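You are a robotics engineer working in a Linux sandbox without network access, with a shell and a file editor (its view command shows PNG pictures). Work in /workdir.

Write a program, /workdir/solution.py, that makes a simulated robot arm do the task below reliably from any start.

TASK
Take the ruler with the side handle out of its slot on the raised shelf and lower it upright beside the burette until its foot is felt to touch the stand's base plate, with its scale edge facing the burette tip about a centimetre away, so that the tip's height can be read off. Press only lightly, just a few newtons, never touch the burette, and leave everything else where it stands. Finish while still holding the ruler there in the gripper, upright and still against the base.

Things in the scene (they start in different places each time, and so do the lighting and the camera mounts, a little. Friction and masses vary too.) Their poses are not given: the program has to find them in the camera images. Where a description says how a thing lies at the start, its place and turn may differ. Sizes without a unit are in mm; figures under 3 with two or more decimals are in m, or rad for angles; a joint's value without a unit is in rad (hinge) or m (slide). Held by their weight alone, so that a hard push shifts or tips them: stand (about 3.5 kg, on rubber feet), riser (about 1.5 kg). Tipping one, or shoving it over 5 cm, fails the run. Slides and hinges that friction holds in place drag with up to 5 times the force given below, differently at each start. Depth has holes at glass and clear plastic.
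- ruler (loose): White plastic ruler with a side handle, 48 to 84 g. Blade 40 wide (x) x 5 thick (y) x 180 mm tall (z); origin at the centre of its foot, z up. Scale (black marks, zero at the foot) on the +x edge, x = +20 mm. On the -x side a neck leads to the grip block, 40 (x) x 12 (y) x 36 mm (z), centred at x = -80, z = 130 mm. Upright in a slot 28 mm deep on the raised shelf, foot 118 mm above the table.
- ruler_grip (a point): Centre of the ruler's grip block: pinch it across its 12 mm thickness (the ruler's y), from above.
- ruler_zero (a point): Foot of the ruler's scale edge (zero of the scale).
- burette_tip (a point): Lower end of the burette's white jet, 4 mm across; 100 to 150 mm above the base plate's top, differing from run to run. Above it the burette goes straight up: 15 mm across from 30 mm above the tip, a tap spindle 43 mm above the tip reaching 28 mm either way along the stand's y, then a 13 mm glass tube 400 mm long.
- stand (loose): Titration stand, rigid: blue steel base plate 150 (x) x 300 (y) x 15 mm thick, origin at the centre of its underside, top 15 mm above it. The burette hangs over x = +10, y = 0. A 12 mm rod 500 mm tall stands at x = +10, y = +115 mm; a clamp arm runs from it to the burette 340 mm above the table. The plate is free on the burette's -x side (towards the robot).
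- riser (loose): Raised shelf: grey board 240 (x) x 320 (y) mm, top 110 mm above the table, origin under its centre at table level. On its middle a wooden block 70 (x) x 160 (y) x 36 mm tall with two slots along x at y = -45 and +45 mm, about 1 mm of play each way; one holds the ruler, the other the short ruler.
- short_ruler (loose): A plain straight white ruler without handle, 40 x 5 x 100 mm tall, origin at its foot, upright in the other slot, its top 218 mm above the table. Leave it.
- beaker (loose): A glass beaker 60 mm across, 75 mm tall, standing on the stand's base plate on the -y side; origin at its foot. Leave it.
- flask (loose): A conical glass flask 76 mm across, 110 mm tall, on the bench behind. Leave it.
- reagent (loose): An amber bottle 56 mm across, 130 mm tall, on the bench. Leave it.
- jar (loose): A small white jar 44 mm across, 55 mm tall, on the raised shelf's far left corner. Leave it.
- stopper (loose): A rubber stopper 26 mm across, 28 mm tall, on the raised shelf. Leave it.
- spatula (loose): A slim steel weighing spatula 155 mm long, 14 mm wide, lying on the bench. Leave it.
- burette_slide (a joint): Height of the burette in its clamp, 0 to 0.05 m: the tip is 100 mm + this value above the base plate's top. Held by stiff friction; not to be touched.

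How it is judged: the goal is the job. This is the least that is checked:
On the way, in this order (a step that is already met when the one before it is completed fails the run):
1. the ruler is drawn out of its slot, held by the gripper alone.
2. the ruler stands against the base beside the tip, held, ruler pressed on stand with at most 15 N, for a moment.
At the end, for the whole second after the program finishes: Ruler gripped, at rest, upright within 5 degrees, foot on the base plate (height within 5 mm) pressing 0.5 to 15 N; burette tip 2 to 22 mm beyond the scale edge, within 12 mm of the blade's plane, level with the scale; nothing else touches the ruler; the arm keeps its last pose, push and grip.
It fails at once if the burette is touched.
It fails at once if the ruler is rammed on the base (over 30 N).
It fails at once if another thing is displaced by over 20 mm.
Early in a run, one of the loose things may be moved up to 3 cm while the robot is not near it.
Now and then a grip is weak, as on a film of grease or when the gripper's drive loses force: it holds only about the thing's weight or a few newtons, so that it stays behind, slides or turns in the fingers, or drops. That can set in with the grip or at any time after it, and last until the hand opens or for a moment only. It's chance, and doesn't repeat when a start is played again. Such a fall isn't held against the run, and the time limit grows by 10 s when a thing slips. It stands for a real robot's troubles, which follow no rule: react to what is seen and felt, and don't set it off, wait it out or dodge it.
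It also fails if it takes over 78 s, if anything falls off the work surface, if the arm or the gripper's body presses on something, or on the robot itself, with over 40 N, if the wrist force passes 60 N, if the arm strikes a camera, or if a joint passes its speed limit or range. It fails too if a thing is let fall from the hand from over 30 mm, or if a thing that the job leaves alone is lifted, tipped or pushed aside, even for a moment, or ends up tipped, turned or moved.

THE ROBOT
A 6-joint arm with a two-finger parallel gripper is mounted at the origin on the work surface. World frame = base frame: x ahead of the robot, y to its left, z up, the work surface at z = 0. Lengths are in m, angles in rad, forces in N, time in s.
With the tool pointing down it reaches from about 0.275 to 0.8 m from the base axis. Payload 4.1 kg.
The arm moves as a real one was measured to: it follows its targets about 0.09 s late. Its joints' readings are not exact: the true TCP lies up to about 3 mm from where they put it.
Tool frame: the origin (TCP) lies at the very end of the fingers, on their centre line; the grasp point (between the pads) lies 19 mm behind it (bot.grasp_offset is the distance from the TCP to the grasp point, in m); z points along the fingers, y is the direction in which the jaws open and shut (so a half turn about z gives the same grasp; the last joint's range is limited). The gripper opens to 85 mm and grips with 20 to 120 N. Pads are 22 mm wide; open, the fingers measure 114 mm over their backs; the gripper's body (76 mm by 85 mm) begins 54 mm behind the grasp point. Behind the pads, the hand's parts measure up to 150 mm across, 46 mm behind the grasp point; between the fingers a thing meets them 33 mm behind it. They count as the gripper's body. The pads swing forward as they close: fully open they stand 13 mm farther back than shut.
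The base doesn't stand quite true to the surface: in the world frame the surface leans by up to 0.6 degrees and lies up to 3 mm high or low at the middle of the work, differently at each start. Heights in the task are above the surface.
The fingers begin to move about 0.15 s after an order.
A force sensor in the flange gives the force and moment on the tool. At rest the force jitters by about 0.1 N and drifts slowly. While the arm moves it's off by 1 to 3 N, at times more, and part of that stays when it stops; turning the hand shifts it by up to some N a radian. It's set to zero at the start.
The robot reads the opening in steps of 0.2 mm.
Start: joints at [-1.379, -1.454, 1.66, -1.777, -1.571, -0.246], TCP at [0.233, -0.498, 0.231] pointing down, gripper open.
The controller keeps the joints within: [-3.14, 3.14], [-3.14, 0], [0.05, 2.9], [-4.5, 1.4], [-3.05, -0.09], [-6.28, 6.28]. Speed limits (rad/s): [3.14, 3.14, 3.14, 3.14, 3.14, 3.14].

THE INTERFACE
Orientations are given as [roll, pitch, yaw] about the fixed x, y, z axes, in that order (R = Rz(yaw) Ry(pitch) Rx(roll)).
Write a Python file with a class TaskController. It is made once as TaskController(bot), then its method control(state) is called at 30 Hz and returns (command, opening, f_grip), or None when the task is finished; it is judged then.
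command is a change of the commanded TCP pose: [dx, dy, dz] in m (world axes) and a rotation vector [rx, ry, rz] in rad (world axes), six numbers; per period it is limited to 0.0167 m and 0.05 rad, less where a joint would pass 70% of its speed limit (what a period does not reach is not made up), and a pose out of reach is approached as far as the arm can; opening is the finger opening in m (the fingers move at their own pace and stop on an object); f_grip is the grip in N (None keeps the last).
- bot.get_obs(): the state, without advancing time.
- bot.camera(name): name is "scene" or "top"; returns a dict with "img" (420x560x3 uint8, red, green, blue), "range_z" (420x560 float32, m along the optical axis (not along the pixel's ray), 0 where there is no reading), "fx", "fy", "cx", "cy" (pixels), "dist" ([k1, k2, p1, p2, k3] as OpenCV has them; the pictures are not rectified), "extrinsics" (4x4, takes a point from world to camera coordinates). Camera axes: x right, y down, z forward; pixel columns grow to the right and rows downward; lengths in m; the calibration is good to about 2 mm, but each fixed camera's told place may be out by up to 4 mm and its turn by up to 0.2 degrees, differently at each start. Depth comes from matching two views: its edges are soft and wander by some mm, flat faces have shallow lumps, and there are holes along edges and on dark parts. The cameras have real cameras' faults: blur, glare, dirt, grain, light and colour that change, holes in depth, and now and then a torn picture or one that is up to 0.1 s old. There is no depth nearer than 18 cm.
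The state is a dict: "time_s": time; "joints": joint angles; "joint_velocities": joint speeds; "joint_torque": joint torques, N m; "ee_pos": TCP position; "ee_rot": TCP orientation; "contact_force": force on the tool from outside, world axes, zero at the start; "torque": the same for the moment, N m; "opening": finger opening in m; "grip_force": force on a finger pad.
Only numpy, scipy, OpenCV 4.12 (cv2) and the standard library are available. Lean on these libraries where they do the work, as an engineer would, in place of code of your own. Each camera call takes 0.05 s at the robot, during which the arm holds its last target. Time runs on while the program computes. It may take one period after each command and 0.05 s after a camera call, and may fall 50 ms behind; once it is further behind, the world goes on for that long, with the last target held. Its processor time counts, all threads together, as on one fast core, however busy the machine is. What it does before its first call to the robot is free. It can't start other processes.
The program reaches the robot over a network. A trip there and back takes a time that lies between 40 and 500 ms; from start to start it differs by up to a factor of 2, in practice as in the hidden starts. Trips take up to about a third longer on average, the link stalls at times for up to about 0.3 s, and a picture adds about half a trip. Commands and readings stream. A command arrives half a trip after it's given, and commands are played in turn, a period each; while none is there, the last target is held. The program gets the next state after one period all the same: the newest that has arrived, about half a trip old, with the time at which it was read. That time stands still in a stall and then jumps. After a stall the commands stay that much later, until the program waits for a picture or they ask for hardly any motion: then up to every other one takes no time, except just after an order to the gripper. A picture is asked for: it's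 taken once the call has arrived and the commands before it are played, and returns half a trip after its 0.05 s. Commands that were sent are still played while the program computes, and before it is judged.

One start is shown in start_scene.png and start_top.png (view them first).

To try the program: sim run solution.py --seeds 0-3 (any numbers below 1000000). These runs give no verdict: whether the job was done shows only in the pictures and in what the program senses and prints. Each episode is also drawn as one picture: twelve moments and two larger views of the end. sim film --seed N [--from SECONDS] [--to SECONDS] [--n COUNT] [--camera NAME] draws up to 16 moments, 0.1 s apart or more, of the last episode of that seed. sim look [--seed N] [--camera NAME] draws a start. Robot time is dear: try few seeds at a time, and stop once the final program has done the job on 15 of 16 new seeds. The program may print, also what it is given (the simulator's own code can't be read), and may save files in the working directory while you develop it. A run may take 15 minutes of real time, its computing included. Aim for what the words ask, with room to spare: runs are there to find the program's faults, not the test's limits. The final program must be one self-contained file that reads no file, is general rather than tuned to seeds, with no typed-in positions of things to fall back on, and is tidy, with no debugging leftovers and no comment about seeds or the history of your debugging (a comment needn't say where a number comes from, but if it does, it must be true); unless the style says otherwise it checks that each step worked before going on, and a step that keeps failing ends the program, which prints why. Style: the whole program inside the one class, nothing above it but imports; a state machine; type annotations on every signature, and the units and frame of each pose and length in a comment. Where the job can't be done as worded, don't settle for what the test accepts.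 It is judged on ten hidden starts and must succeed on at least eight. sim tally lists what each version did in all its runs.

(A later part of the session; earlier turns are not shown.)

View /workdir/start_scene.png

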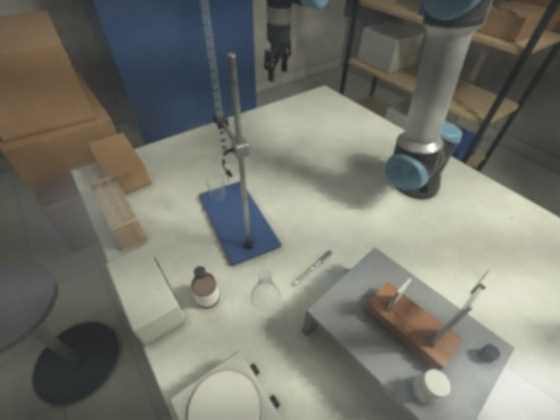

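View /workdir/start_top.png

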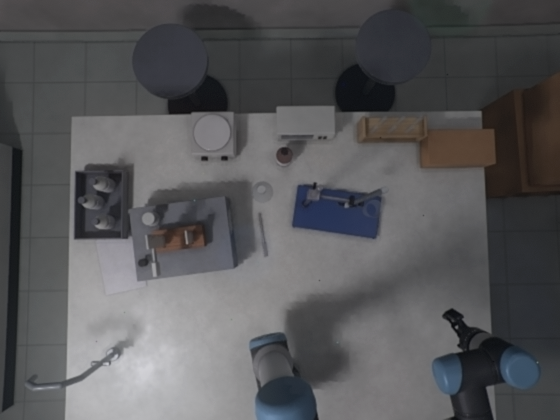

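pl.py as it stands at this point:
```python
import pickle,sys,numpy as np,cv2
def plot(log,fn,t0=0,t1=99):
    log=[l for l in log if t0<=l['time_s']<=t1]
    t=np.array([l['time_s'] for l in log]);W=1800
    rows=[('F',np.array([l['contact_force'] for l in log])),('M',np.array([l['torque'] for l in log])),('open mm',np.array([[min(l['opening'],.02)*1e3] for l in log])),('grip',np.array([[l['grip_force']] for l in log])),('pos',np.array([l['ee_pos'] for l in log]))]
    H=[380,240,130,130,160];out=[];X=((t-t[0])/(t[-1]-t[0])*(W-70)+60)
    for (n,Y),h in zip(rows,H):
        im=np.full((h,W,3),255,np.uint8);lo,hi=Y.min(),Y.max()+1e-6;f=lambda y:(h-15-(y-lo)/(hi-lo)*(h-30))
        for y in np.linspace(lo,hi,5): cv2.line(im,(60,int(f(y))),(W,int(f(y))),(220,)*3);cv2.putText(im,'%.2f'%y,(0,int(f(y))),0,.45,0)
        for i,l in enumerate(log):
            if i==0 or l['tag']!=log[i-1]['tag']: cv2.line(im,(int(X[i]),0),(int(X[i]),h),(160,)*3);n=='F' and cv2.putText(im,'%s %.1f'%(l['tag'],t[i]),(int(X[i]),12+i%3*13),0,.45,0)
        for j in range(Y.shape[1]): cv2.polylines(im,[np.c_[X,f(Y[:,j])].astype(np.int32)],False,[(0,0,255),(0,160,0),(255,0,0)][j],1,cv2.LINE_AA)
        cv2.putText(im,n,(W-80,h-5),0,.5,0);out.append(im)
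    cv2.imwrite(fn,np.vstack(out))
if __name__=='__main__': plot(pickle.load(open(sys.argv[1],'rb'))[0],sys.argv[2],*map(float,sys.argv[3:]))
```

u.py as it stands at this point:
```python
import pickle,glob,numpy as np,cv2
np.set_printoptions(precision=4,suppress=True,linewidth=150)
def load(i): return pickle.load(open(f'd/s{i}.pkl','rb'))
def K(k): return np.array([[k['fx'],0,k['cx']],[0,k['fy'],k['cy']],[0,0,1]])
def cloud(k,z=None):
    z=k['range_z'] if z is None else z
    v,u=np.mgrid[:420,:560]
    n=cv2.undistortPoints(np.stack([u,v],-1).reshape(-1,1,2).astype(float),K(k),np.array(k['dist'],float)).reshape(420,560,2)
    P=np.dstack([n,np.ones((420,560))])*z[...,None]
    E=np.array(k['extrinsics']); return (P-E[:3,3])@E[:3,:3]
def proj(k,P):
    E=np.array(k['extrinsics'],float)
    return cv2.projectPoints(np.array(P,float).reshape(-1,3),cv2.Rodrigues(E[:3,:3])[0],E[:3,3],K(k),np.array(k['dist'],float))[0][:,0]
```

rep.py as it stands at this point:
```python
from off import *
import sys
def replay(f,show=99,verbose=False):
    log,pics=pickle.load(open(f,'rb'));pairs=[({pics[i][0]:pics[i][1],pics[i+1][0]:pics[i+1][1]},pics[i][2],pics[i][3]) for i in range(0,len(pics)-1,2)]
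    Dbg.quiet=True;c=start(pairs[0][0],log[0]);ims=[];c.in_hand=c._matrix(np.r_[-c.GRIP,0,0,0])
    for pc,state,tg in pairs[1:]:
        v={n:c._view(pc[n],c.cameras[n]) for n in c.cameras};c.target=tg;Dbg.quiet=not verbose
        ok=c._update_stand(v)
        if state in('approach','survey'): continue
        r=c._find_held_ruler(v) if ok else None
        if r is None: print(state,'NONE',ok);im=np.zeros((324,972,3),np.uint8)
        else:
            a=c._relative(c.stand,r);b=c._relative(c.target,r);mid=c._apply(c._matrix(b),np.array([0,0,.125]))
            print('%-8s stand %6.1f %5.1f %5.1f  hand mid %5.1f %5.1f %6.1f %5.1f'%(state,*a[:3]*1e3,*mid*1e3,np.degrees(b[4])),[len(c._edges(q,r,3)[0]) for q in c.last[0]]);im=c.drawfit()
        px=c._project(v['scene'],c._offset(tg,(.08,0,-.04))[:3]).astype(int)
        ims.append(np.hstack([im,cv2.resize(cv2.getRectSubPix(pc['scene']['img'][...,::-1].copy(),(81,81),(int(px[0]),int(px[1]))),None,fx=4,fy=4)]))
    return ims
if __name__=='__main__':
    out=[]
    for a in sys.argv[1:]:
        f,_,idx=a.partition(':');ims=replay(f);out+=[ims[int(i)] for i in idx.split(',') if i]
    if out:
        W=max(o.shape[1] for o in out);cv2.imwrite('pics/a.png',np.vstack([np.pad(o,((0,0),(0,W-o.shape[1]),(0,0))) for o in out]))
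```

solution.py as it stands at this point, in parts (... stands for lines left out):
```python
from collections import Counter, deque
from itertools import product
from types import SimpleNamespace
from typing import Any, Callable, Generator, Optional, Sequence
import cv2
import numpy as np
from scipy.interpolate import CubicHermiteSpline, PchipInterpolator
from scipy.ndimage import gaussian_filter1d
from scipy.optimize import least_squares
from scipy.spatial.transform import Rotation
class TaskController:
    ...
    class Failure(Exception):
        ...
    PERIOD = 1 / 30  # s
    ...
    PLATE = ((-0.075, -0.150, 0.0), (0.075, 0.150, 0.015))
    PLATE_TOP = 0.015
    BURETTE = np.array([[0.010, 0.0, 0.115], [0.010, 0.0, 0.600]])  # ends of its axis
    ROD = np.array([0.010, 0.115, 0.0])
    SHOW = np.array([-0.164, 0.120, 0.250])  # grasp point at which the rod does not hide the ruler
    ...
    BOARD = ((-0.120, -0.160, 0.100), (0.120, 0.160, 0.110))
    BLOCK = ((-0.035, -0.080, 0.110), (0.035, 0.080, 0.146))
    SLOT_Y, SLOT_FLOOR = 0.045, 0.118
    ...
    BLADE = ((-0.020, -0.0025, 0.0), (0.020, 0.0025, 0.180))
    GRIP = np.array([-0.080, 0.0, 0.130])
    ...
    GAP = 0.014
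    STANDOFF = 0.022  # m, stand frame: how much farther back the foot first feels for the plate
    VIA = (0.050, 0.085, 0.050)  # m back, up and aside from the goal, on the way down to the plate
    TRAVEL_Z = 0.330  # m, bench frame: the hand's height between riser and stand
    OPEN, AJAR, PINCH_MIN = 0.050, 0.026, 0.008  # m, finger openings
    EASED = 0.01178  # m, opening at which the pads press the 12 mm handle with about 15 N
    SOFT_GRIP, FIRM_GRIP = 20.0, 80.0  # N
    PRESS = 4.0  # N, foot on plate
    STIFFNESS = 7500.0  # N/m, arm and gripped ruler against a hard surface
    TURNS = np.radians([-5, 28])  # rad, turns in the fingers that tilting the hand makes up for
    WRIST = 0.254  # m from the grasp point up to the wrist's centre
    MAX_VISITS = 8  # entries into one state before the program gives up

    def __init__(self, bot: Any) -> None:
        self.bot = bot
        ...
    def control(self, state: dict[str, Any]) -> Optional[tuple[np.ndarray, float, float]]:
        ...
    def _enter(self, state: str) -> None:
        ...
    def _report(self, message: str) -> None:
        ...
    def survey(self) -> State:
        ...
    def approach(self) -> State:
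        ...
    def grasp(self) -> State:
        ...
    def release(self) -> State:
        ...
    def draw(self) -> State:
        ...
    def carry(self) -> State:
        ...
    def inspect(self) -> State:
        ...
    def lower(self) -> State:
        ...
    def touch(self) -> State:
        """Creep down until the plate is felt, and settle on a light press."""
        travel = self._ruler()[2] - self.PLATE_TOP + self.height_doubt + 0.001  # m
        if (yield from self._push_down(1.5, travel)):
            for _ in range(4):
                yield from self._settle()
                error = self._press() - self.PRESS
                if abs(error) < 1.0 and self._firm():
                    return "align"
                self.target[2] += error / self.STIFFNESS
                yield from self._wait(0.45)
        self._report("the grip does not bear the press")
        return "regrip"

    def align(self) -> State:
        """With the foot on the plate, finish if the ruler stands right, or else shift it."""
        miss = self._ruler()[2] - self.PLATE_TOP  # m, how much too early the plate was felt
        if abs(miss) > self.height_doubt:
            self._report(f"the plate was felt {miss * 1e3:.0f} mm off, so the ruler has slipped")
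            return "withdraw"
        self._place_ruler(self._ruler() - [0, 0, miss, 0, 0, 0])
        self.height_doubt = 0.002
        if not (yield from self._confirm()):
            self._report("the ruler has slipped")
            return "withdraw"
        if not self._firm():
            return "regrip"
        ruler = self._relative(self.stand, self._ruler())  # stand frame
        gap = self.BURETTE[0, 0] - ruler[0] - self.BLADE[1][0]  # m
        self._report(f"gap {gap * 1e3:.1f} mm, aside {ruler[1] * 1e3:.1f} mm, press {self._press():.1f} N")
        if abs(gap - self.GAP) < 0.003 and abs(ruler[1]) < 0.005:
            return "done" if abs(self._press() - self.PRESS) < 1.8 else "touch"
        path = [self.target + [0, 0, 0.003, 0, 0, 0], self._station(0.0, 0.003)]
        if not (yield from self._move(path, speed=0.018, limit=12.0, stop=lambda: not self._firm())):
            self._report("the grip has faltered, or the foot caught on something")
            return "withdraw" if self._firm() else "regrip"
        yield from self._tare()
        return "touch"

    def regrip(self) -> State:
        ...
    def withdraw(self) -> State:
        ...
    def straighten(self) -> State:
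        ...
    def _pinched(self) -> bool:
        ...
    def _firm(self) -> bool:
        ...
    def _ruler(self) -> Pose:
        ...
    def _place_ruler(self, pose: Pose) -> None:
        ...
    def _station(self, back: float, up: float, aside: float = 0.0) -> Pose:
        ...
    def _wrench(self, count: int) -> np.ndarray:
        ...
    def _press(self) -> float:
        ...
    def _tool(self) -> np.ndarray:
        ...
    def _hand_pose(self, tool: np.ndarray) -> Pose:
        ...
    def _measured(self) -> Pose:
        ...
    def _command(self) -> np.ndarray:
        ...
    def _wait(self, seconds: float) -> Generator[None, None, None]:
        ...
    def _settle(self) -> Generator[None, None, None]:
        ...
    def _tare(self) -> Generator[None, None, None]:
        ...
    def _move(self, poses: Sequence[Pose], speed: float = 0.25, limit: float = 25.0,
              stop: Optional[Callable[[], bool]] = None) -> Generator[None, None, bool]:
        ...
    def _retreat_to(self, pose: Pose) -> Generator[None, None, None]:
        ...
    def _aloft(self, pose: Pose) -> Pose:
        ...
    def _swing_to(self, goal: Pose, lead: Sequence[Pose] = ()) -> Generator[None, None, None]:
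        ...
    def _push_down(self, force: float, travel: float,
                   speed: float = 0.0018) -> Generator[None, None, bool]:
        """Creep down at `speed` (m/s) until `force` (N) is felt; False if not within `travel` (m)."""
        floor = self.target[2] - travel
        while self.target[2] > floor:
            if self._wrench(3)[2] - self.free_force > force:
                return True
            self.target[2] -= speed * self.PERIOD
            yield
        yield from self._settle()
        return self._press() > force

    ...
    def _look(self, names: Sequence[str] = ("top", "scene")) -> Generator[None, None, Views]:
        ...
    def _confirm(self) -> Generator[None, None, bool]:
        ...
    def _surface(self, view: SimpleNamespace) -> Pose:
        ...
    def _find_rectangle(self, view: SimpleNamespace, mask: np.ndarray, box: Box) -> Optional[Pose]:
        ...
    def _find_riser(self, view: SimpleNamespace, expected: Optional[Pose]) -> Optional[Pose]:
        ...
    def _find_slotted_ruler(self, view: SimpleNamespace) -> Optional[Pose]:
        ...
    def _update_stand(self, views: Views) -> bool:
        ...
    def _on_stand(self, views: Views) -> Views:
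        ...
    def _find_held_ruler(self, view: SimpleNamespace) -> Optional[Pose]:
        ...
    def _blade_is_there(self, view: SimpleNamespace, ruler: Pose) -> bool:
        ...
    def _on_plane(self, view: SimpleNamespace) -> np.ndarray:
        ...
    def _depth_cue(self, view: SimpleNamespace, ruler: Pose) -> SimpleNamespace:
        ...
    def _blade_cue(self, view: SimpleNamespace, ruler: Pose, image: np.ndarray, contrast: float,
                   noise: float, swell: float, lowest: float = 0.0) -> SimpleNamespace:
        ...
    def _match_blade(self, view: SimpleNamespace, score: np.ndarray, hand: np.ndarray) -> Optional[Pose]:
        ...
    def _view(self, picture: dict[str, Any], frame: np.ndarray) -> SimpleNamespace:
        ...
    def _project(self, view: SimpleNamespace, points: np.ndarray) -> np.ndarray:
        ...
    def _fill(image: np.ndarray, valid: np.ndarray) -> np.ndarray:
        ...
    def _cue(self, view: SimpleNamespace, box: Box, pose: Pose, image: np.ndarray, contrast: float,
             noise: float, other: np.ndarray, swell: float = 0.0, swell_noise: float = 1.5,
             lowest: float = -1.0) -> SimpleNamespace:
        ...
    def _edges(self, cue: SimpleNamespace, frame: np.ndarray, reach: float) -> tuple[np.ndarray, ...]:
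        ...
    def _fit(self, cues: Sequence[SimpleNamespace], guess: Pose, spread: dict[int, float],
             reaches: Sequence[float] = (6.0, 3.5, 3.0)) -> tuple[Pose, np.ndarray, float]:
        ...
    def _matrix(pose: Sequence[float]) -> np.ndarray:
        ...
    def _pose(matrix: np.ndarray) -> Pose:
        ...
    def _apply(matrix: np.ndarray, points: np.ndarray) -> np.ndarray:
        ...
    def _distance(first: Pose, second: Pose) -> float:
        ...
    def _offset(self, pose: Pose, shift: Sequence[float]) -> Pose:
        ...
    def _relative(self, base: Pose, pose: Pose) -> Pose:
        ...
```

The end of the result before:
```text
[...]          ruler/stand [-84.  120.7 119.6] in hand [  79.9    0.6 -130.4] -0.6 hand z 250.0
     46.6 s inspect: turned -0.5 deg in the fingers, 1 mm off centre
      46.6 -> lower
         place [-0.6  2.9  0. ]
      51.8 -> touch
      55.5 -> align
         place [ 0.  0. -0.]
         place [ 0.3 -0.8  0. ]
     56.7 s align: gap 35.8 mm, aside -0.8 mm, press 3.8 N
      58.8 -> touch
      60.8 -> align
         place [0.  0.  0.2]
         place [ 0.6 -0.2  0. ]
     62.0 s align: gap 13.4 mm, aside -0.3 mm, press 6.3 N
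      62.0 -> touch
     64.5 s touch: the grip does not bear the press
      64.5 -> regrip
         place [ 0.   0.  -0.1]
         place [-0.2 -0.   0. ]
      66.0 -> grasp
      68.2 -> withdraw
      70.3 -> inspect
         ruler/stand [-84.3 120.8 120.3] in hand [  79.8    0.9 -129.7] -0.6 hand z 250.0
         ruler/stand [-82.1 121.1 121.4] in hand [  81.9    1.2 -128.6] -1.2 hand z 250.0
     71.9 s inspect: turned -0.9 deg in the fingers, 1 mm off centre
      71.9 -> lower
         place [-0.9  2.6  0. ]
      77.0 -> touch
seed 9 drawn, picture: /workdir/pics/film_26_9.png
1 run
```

```bash
cd /workdir; f=$(ls -t d/r*.pkl | head -1); python3 pl.py $f pics/b.png 54 66; python3 - $f <<'E'
import pickle,sys
log,_=pickle.load(open(sys.argv[1],'rb'))
for l in [l for l in log if 59.5<l['time_s']<65][::3]: print('%.2f %s %.2f %.2f %.2f'%(l['time_s'],l['tag'],l['cmd'][2]*1e3,l['ee_pos'][2]*1e3,l['contact_force'][2]))
E
```

```text
59.51 touch 148.05 130.93 -0.83
59.59 touch 147.87 130.75 -1.20
59.69 touch 147.69 130.55 -1.09
59.82 touch 147.51 130.33 -1.09
59.92 touch 147.33 130.14 -0.74
60.01 touch 147.15 129.98 -0.94
60.08 touch 146.97 129.85 -1.32
60.22 touch 146.79 129.62 -0.98
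60.31 touch 146.61 129.48 -0.92
60.39 touch 146.43 129.30 -0.87
60.49 touch 146.25 129.15 -0.18
60.58 touch 146.13 129.08 1.53
60.69 touch 146.13 128.99 2.79
60.81 touch 146.13 128.93 3.88
60.91 align 146.13 128.87 4.95
61.01 align 146.13 128.84 5.18
61.80 align 146.13 128.84 5.33
61.90 align 146.13 128.85 5.34
61.98 touch 146.13 128.85 5.31
62.09 touch 146.13 128.85 5.52
62.18 touch 146.43 128.85 4.93
62.27 touch 146.43 128.85 5.44
62.40 touch 146.43 128.85 5.13
62.48 touch 146.43 128.94 1.48
62.58 touch 146.43 128.95 1.37
62.66 touch 146.43 128.94 1.80
62.77 touch 146.23 128.95 1.37
62.88 touch 146.23 128.95 1.62
62.99 touch 146.23 128.94 1.66
63.09 touch 146.23 128.88 3.57
63.18 touch 146.23 128.88 4.35
63.26 touch 146.23 128.88 4.46
63.35 touch 146.23 128.87 4.74
63.49 touch 146.40 128.89 3.99
63.57 touch 146.40 128.88 4.04
63.70 touch 146.40 128.91 3.24
63.79 touch 146.40 128.94 2.09
63.88 touch 146.40 128.94 1.70
63.97 touch 146.40 128.93 2.19
64.09 touch 146.25 128.94 2.18
64.17 touch 146.25 128.95 1.94
64.29 touch 146.25 128.93 1.87
64.39 touch 146.25 128.89 3.64
64.49 touch 146.25 128.88 4.19
64.57 regrip 146.25 128.89 3.93
64.70 regrip 146.25 128.88 3.88
```

```bash
cd /workdir; python3 - <<'E'
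s=open('solution.py').read()
def between(a,b,new):
    global s
    i=s.index(a);j=s.index(b,i);s=s[:i]+new+s[j:]
def rep(a,b):
    global s
    assert s.count(a)==1,a;s=s.replace(a,b)
rep("STIFFNESS = 7500.0  # N/m, arm and gripped ruler against a hard surface","STIFFNESS = 14000.0  # N/m, about the most that arm and gripped ruler show against the plate")
between("        if (yield from self._push_down(1.5, travel)):","    def align(",'''        felt = yield from self._push_down(1.5, travel)
        for _ in range(5):
            yield from self._wait(0.4)
            yield from self._settle()
            if not (felt and self._firm()):
                break
            error = self._press() - self.PRESS
            if abs(error) < 1.2:
                return "align"
            self.target[2] += error / self.STIFFNESS
        self._report("the grip does not bear the press")
        return "regrip"

''')
rep("speed: float = 0.0018","speed: float = 0.0016")
rep("abs(self._press() - self.PRESS) < 1.8","abs(self._press() - self.PRESS) < 2.0")
open('solution.py','w').write(s)
E
. ./mk.sh
mk dA.py "'carry',1,1.0,1.8,3.2,False"; sim run dA.py --seeds 8,11
```

```text
seed 8: ran (62.03 s, 0.88 s of it while the program computed)
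  peaks (forces smoothed over 0.04 s; joint_speed as a share of its limit): {'wrist_N': 10.92, 'joint_speed': 0.26}
  printed:
      0.0 -> approach
      8.5 -> grasp
      12.3 -> draw
    [[81.79656, 0.0114], [81.7869, 0.0117], [7.16211, 0.0119], [4.09169, 0.01196], [1.85674, 0.01202]] 0.011983938442584276
      15.8 -> carry
      g 79.1
      g 14.2
      g 0.9
      g 0.6
      inject off 18.7
      19.5 -> inspect
         ruler/stand [-236.9  115.9   98.7] in hand [ -72.9   -3.9 -151.3] 58.1 hand z 250.0
         ruler/stand [-238.2  115.9   98. ] in hand [ -74.2   -3.8 -152. ] 58.0 hand z 250.0
     21.1 s inspect: turned 58.1 deg in the fingers, 13 mm off centre
      21.1 -> straighten
     21.1 s straighten: standing the ruler against the block for a new grip
      35.5 -> grasp
      38.0 -> draw
      39.1 -> carry
      43.3 -> inspect
         ruler/stand [-82.6 117.9 120. ] in hand [  81.3   -2.2 -130. ] -0.7 hand z 250.0
         ruler/stand [-82.9 117.4 120. ] in hand [  81.1   -2.7 -130. ] -0.7 hand z 250.0
     44.7 s inspect: turned -0.7 deg in the fingers, 1 mm off centre
      44.7 -> lower
         place [-3.5 -0.2  0. ]
      49.6 -> touch
      53.8 -> align
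         place [0.  0.  0.8]
         place [0.5 0.3 0. ]
     54.8 s align: gap 35.6 mm, aside 0.4 mm, press 4.1 N
      56.8 -> touch
      59.2 -> align
         place [ 0.   0.  -0.1]
         place [ 1.3 -1.4  0. ]
     60.2 s align: gap 12.5 mm, aside -1.1 mm, press 3.5 N
      60.2 -> done
      riser moved mm/mrad [-0.2  0.1  0.4]
      dips [12.8 12.8 12.9 12.9 13.4 14.  14.  17.4 17.4 17.4 17.5 17.5 17.6 17.6
     17.8 27.  27.  27.3 27.3]
    /workdir/d/r7681213.pkl stand [ 0.559 -0.214  0.     0.     0.    -0.2  ] riser [0.481 0.237 0.    0.    0.    0.293]
seed 11: ran (44.18 s, 1.3 s of it while the program computed)
  peaks (forces smoothed over 0.04 s; joint_speed as a share of its limit): {'wrist_N': 9.73, 'joint_speed': 0.24}
  printed:
      0.0 s survey: the ruler or the stand is not seen
      0.0 -> survey
      0.8 s survey: the ruler or the stand is not seen
      0.8 -> survey
      1.6 s survey: the ruler or the stand is not seen
      1.6 -> survey
      2.5 -> approach
      11.1 -> grasp
      13.6 -> draw
    [[81.90083, 0.0114], [81.85295, 0.0117], [6.16725, 0.0119], [2.51434, 0.01196]] 0.011948737907434125
      16.5 -> carry
      g 79.4
      g 79.4
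      g 3.4
      g 3.1
      inject off 19.375
      20.3 -> inspect
         ruler/stand [-84.3 118.2 119.3] in hand [  79.8   -2.  -130.7] -0.0 hand z 250.0
         ruler/stand [-84.3 118.6 119.9] in hand [  79.8   -1.6 -130.1] -0.1 hand z 250.0
     21.8 s inspect: turned -0.0 deg in the fingers, 0 mm off centre
      21.8 -> lower
         place [-0.7 -0.7  0. ]
      26.7 -> touch
      30.7 -> align
         place [0.  0.  0.5]
         place [-1.1  0.7  0. ]
     31.9 s align: gap 37.3 mm, aside 0.2 mm, press 5.1 N
      33.9 -> touch
      36.3 -> align
         place [ 0.   0.  -0.1]
         place [ 3.1 -2.   0. ]
     37.3 s align: gap 10.4 mm, aside -0.7 mm, press 4.9 N
      38.3 -> touch
      41.4 -> align
         place [ 0.  0. -0.]
         place [0.4 0.3 0. ]
     42.4 s align: gap 13.7 mm, aside 0.4 mm, press 3.8 N
      42.4 -> done
      riser moved mm/mrad [-0.4 -0.  -0.3]
      dips [14.  14.1 14.1 14.2 14.2 14.7 18.1 18.2 18.2 18.2 18.3]
    /workdir/d/r516941.pkl stand [ 0.486 -0.326  0.     0.     0.    -0.383] riser [0.498 0.134 0.    0.    0.    0.492]
seed 8 drawn, picture: /workdir/pics/film_28_8.png
seed 11 drawn, picture: /workdir/pics/film_28_11.png
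2 run
```

```bash
cd /workdir; cat > rep.py <<'E'
from u import *
import sys
from solution import TaskController as T
class Bot:
    grasp_offset=.0187
    def camera(s,n): return s.p[n]
class Dbg(T):
    quiet=False
    def _fit(s,cues,guess,spread,**k):
        r=super()._fit(cues,guess,spread,**k); s.last=(cues,r[0])
        if not s.quiet: print('     fit',len(cues),r[0][:3]*1e3,np.degrees(r[0][4:]),r[1],round(r[2],2),[len(s._edges(c,s._matrix(r[0]),3)[0]) for c in cues])
        return r
    def drawfit(s,sz=81):
        cues,p=s.last;out=[];M=s._matrix(p)
        for c in cues:
            px=s._project(c.view,s._apply(M,c.points));ce=px.mean(0).round().astype(int)
            im=cv2.getRectSubPix(c.image,(sz,sz),(int(ce[0]),int(ce[1])));im=cv2.cvtColor(cv2.resize(cv2.normalize(im,None,0,255,cv2.NORM_MINMAX).astype(np.uint8),None,fx=4,fy=4,interpolation=cv2.INTER_NEAREST),cv2.COLOR_GRAY2BGR)
            f=lambda q:tuple(((q-ce+sz/2)*4).astype(int))
            for q in px: cv2.circle(im,f(q),1,(0,255,0),-1)
            P,n,d=s._edges(c,M,2.5)
            if len(P):
                for q in s._project(c.view,s._apply(M,P))+n*d[:,None]: cv2.circle(im,f(q),1,(0,0,255),-1)
            out.append(im)
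        return np.hstack(out)
def groups(pics):
    out=[];i=0
    while i<len(pics):
        n=2 if pics[i][0]=='top' else 1
        out.append(({p[0]:p[1] for p in pics[i:i+n]},pics[i][2],pics[i][3]));i+=n
    return out
def drive(g):
    try:
        while True: next(g)
    except StopIteration as e: return e.value
def make(log):
    c=Dbg(Bot());c.obs=dict(log[0],opening=.0111,grip_force=80);c.sent=c._matrix(np.r_[log[0]['ee_pos'],log[0]['ee_rot']]);c._settle=lambda:iter(());return c
def replay(f,verbose=True):
    log,pics=pickle.load(open(f,'rb'));c=make(log);ims=[];c.quiet=not verbose
    for pc,state,tg in groups(pics)[:-1]:
        c.bot.p=pc;c.state=state
        if state=='survey': r=drive(c.survey());verbose and print(state,r);continue
        c.target=tg;v={n:c._view(pc[n],c.cameras[n]) for n in pc}
        if state in('approach','inspect') and 'top' in v: c._update_stand(v)
        if state=='inspect':
            r=c._find_held_ruler(c._on_stand(v)['scene']);c._place_ruler(r)
        elif state!='approach':
            if state=='align': q=c._ruler();q[2]=.015;c._place_ruler(q)
            ok=drive(c._confirm());ims.append(c.drawfit())
        if state!='approach': print('%-8s'%state,(c._apply(c.in_hand,np.array([0,0,.125]))*1e3).round(1),np.degrees(c._pose(c.in_hand)[4]).round(1))
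    return ims
if __name__=='__main__':
    ims=replay(sys.argv[1]);cv2.imwrite('pics/a.png',np.vstack(ims[-4:]))
    log,pics=pickle.load(open(sys.argv[1],'rb'));cv2.imwrite('pics/b.png',cv2.resize(np.hstack([p[1]['img'][...,::-1] for p in pics[:2]]),None,fx=1.7,fy=1.7))
E
python3 rep.py d/r516941.pkl
```

View /workdir/pics/a.png

View /workdir/pics/b.png

```text
     fit 2 [496.4376 134.0994   0.    ] [ 0.     28.6419] [0.0687 0.1013] 0.82 [211, 64]
     fit 2 [498.6269 133.9232   0.    ] [ 0.     28.1775] [-0.1324 -0.7406] 0.87 [205, 89]
     fit 2 [498.629  133.9244   0.    ] [ 0.     28.1873] [-0.1301 -0.7457] 0.87 [205, 89]
  0.0 s survey: the ruler or the stand is not seen
survey survey
     fit 2 [496.8317 133.2488   0.    ] [ 0.     28.6347] [ 0.0198 -0.0717] 0.84 [212, 67]
     fit 2 [498.759  133.9455   0.    ] [ 0.    28.056] [-0.0119 -0.8437] 0.85 [206, 88]
     fit 2 [498.7587 133.9407   0.    ] [ 0.     28.0557] [-0.0091 -0.8446] 0.85 [206, 88]
  0.0 s survey: the ruler or the stand is not seen
survey survey
     fit 2 [496.3705 134.2546   0.    ] [ 0.     28.6273] [0.1366 0.2059] 0.84 [212, 64]
     fit 2 [498.5566 133.6565   0.    ] [ 0.     28.2314] [-0.044  -0.8051] 0.83 [203, 88]
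     fit 2 [498.5613 133.6597   0.    ] [ 0.     28.2324] [-0.0465 -0.8012] 0.84 [203, 88]
  0.0 s survey: the ruler or the stand is not seen
survey survey
     fit 2 [496.6221 133.8025   0.    ] [ 0.     28.1068] [-0.0199  0.0276] 0.83 [212, 65]
     fit 2 [498.6553 133.9396   0.    ] [ 0.     27.9322] [-0.1472 -0.7317] 0.85 [206, 88]
     fit 2 [498.6564 133.9375   0.    ] [ 0.    27.932] [-0.1472 -0.7361] 0.84 [206, 88]
     fit 1 [ 483.0584 -325.4221    0.    ] [  0.    -21.793] [-0.4923] 0.66 [122]
     fit 1 [ 486.7776 -326.5575    0.    ] [  0.     -21.8445] [-1.3226] 0.86 [168]
survey approach
     fit 1 [ 483.6072 -325.2584    0.    ] [  0.     -21.7823] [-0.5119] 0.71 [129]
     fit 1 [ 483.613  -325.2339    0.    ] [  0.     -21.7761] [-0.5122] 0.71 [129]
     fit 1 [ 487.4438 -326.8895    0.    ] [  0.     -22.0562] [-1.1328] 0.82 [168]
     fit 1 [ 483.748  -325.2384    0.    ] [  0.     -21.8919] [-0.5265] 0.61 [120]
     fit 1 [ 483.7491 -325.2282    0.    ] [  0.     -21.8963] [-0.5288] 0.61 [120]
     fit 1 [ 487.2648 -327.3843    0.    ] [  0.     -21.9915] [-1.1188] 0.79 [169]
     fit 1 [ 451.4537 -185.2021  119.2593] [ -0.0239 -21.9193] [0.2321] 0.94 [79]
inspect  [79.8 -2.  -5.7] -0.0
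     fit 1 [ 451.6359 -184.8367  119.892 ] [ -0.0538 -21.9193] [0.2346] 0.94 [79]
inspect  [79.7 -1.6 -5.1] -0.1
     fit 3 [ 442.2626 -309.5619   45.3162] [ -0.015  -21.9417] [0.2106 0.6068 0.1473] 0.39 [79, 9, 16]
lower    [79.3 -2.4 -5.1] -0.1
     fit 3 [ 441.7705 -308.3781   14.9997] [ -0.015  -21.9417] [0.2559 0.6009 0.1545] 0.4 [63, 9, 22]
align    [78.1 -2.5 -4.9] -0.1
     fit 3 [ 466.4126 -319.2566   15.001 ] [ -0.015  -21.9417] [0.2995 0.5365 0.4578] 0.22 [30, 6, 17]
align    [81.7 -3.1 -4.9] -0.1
```

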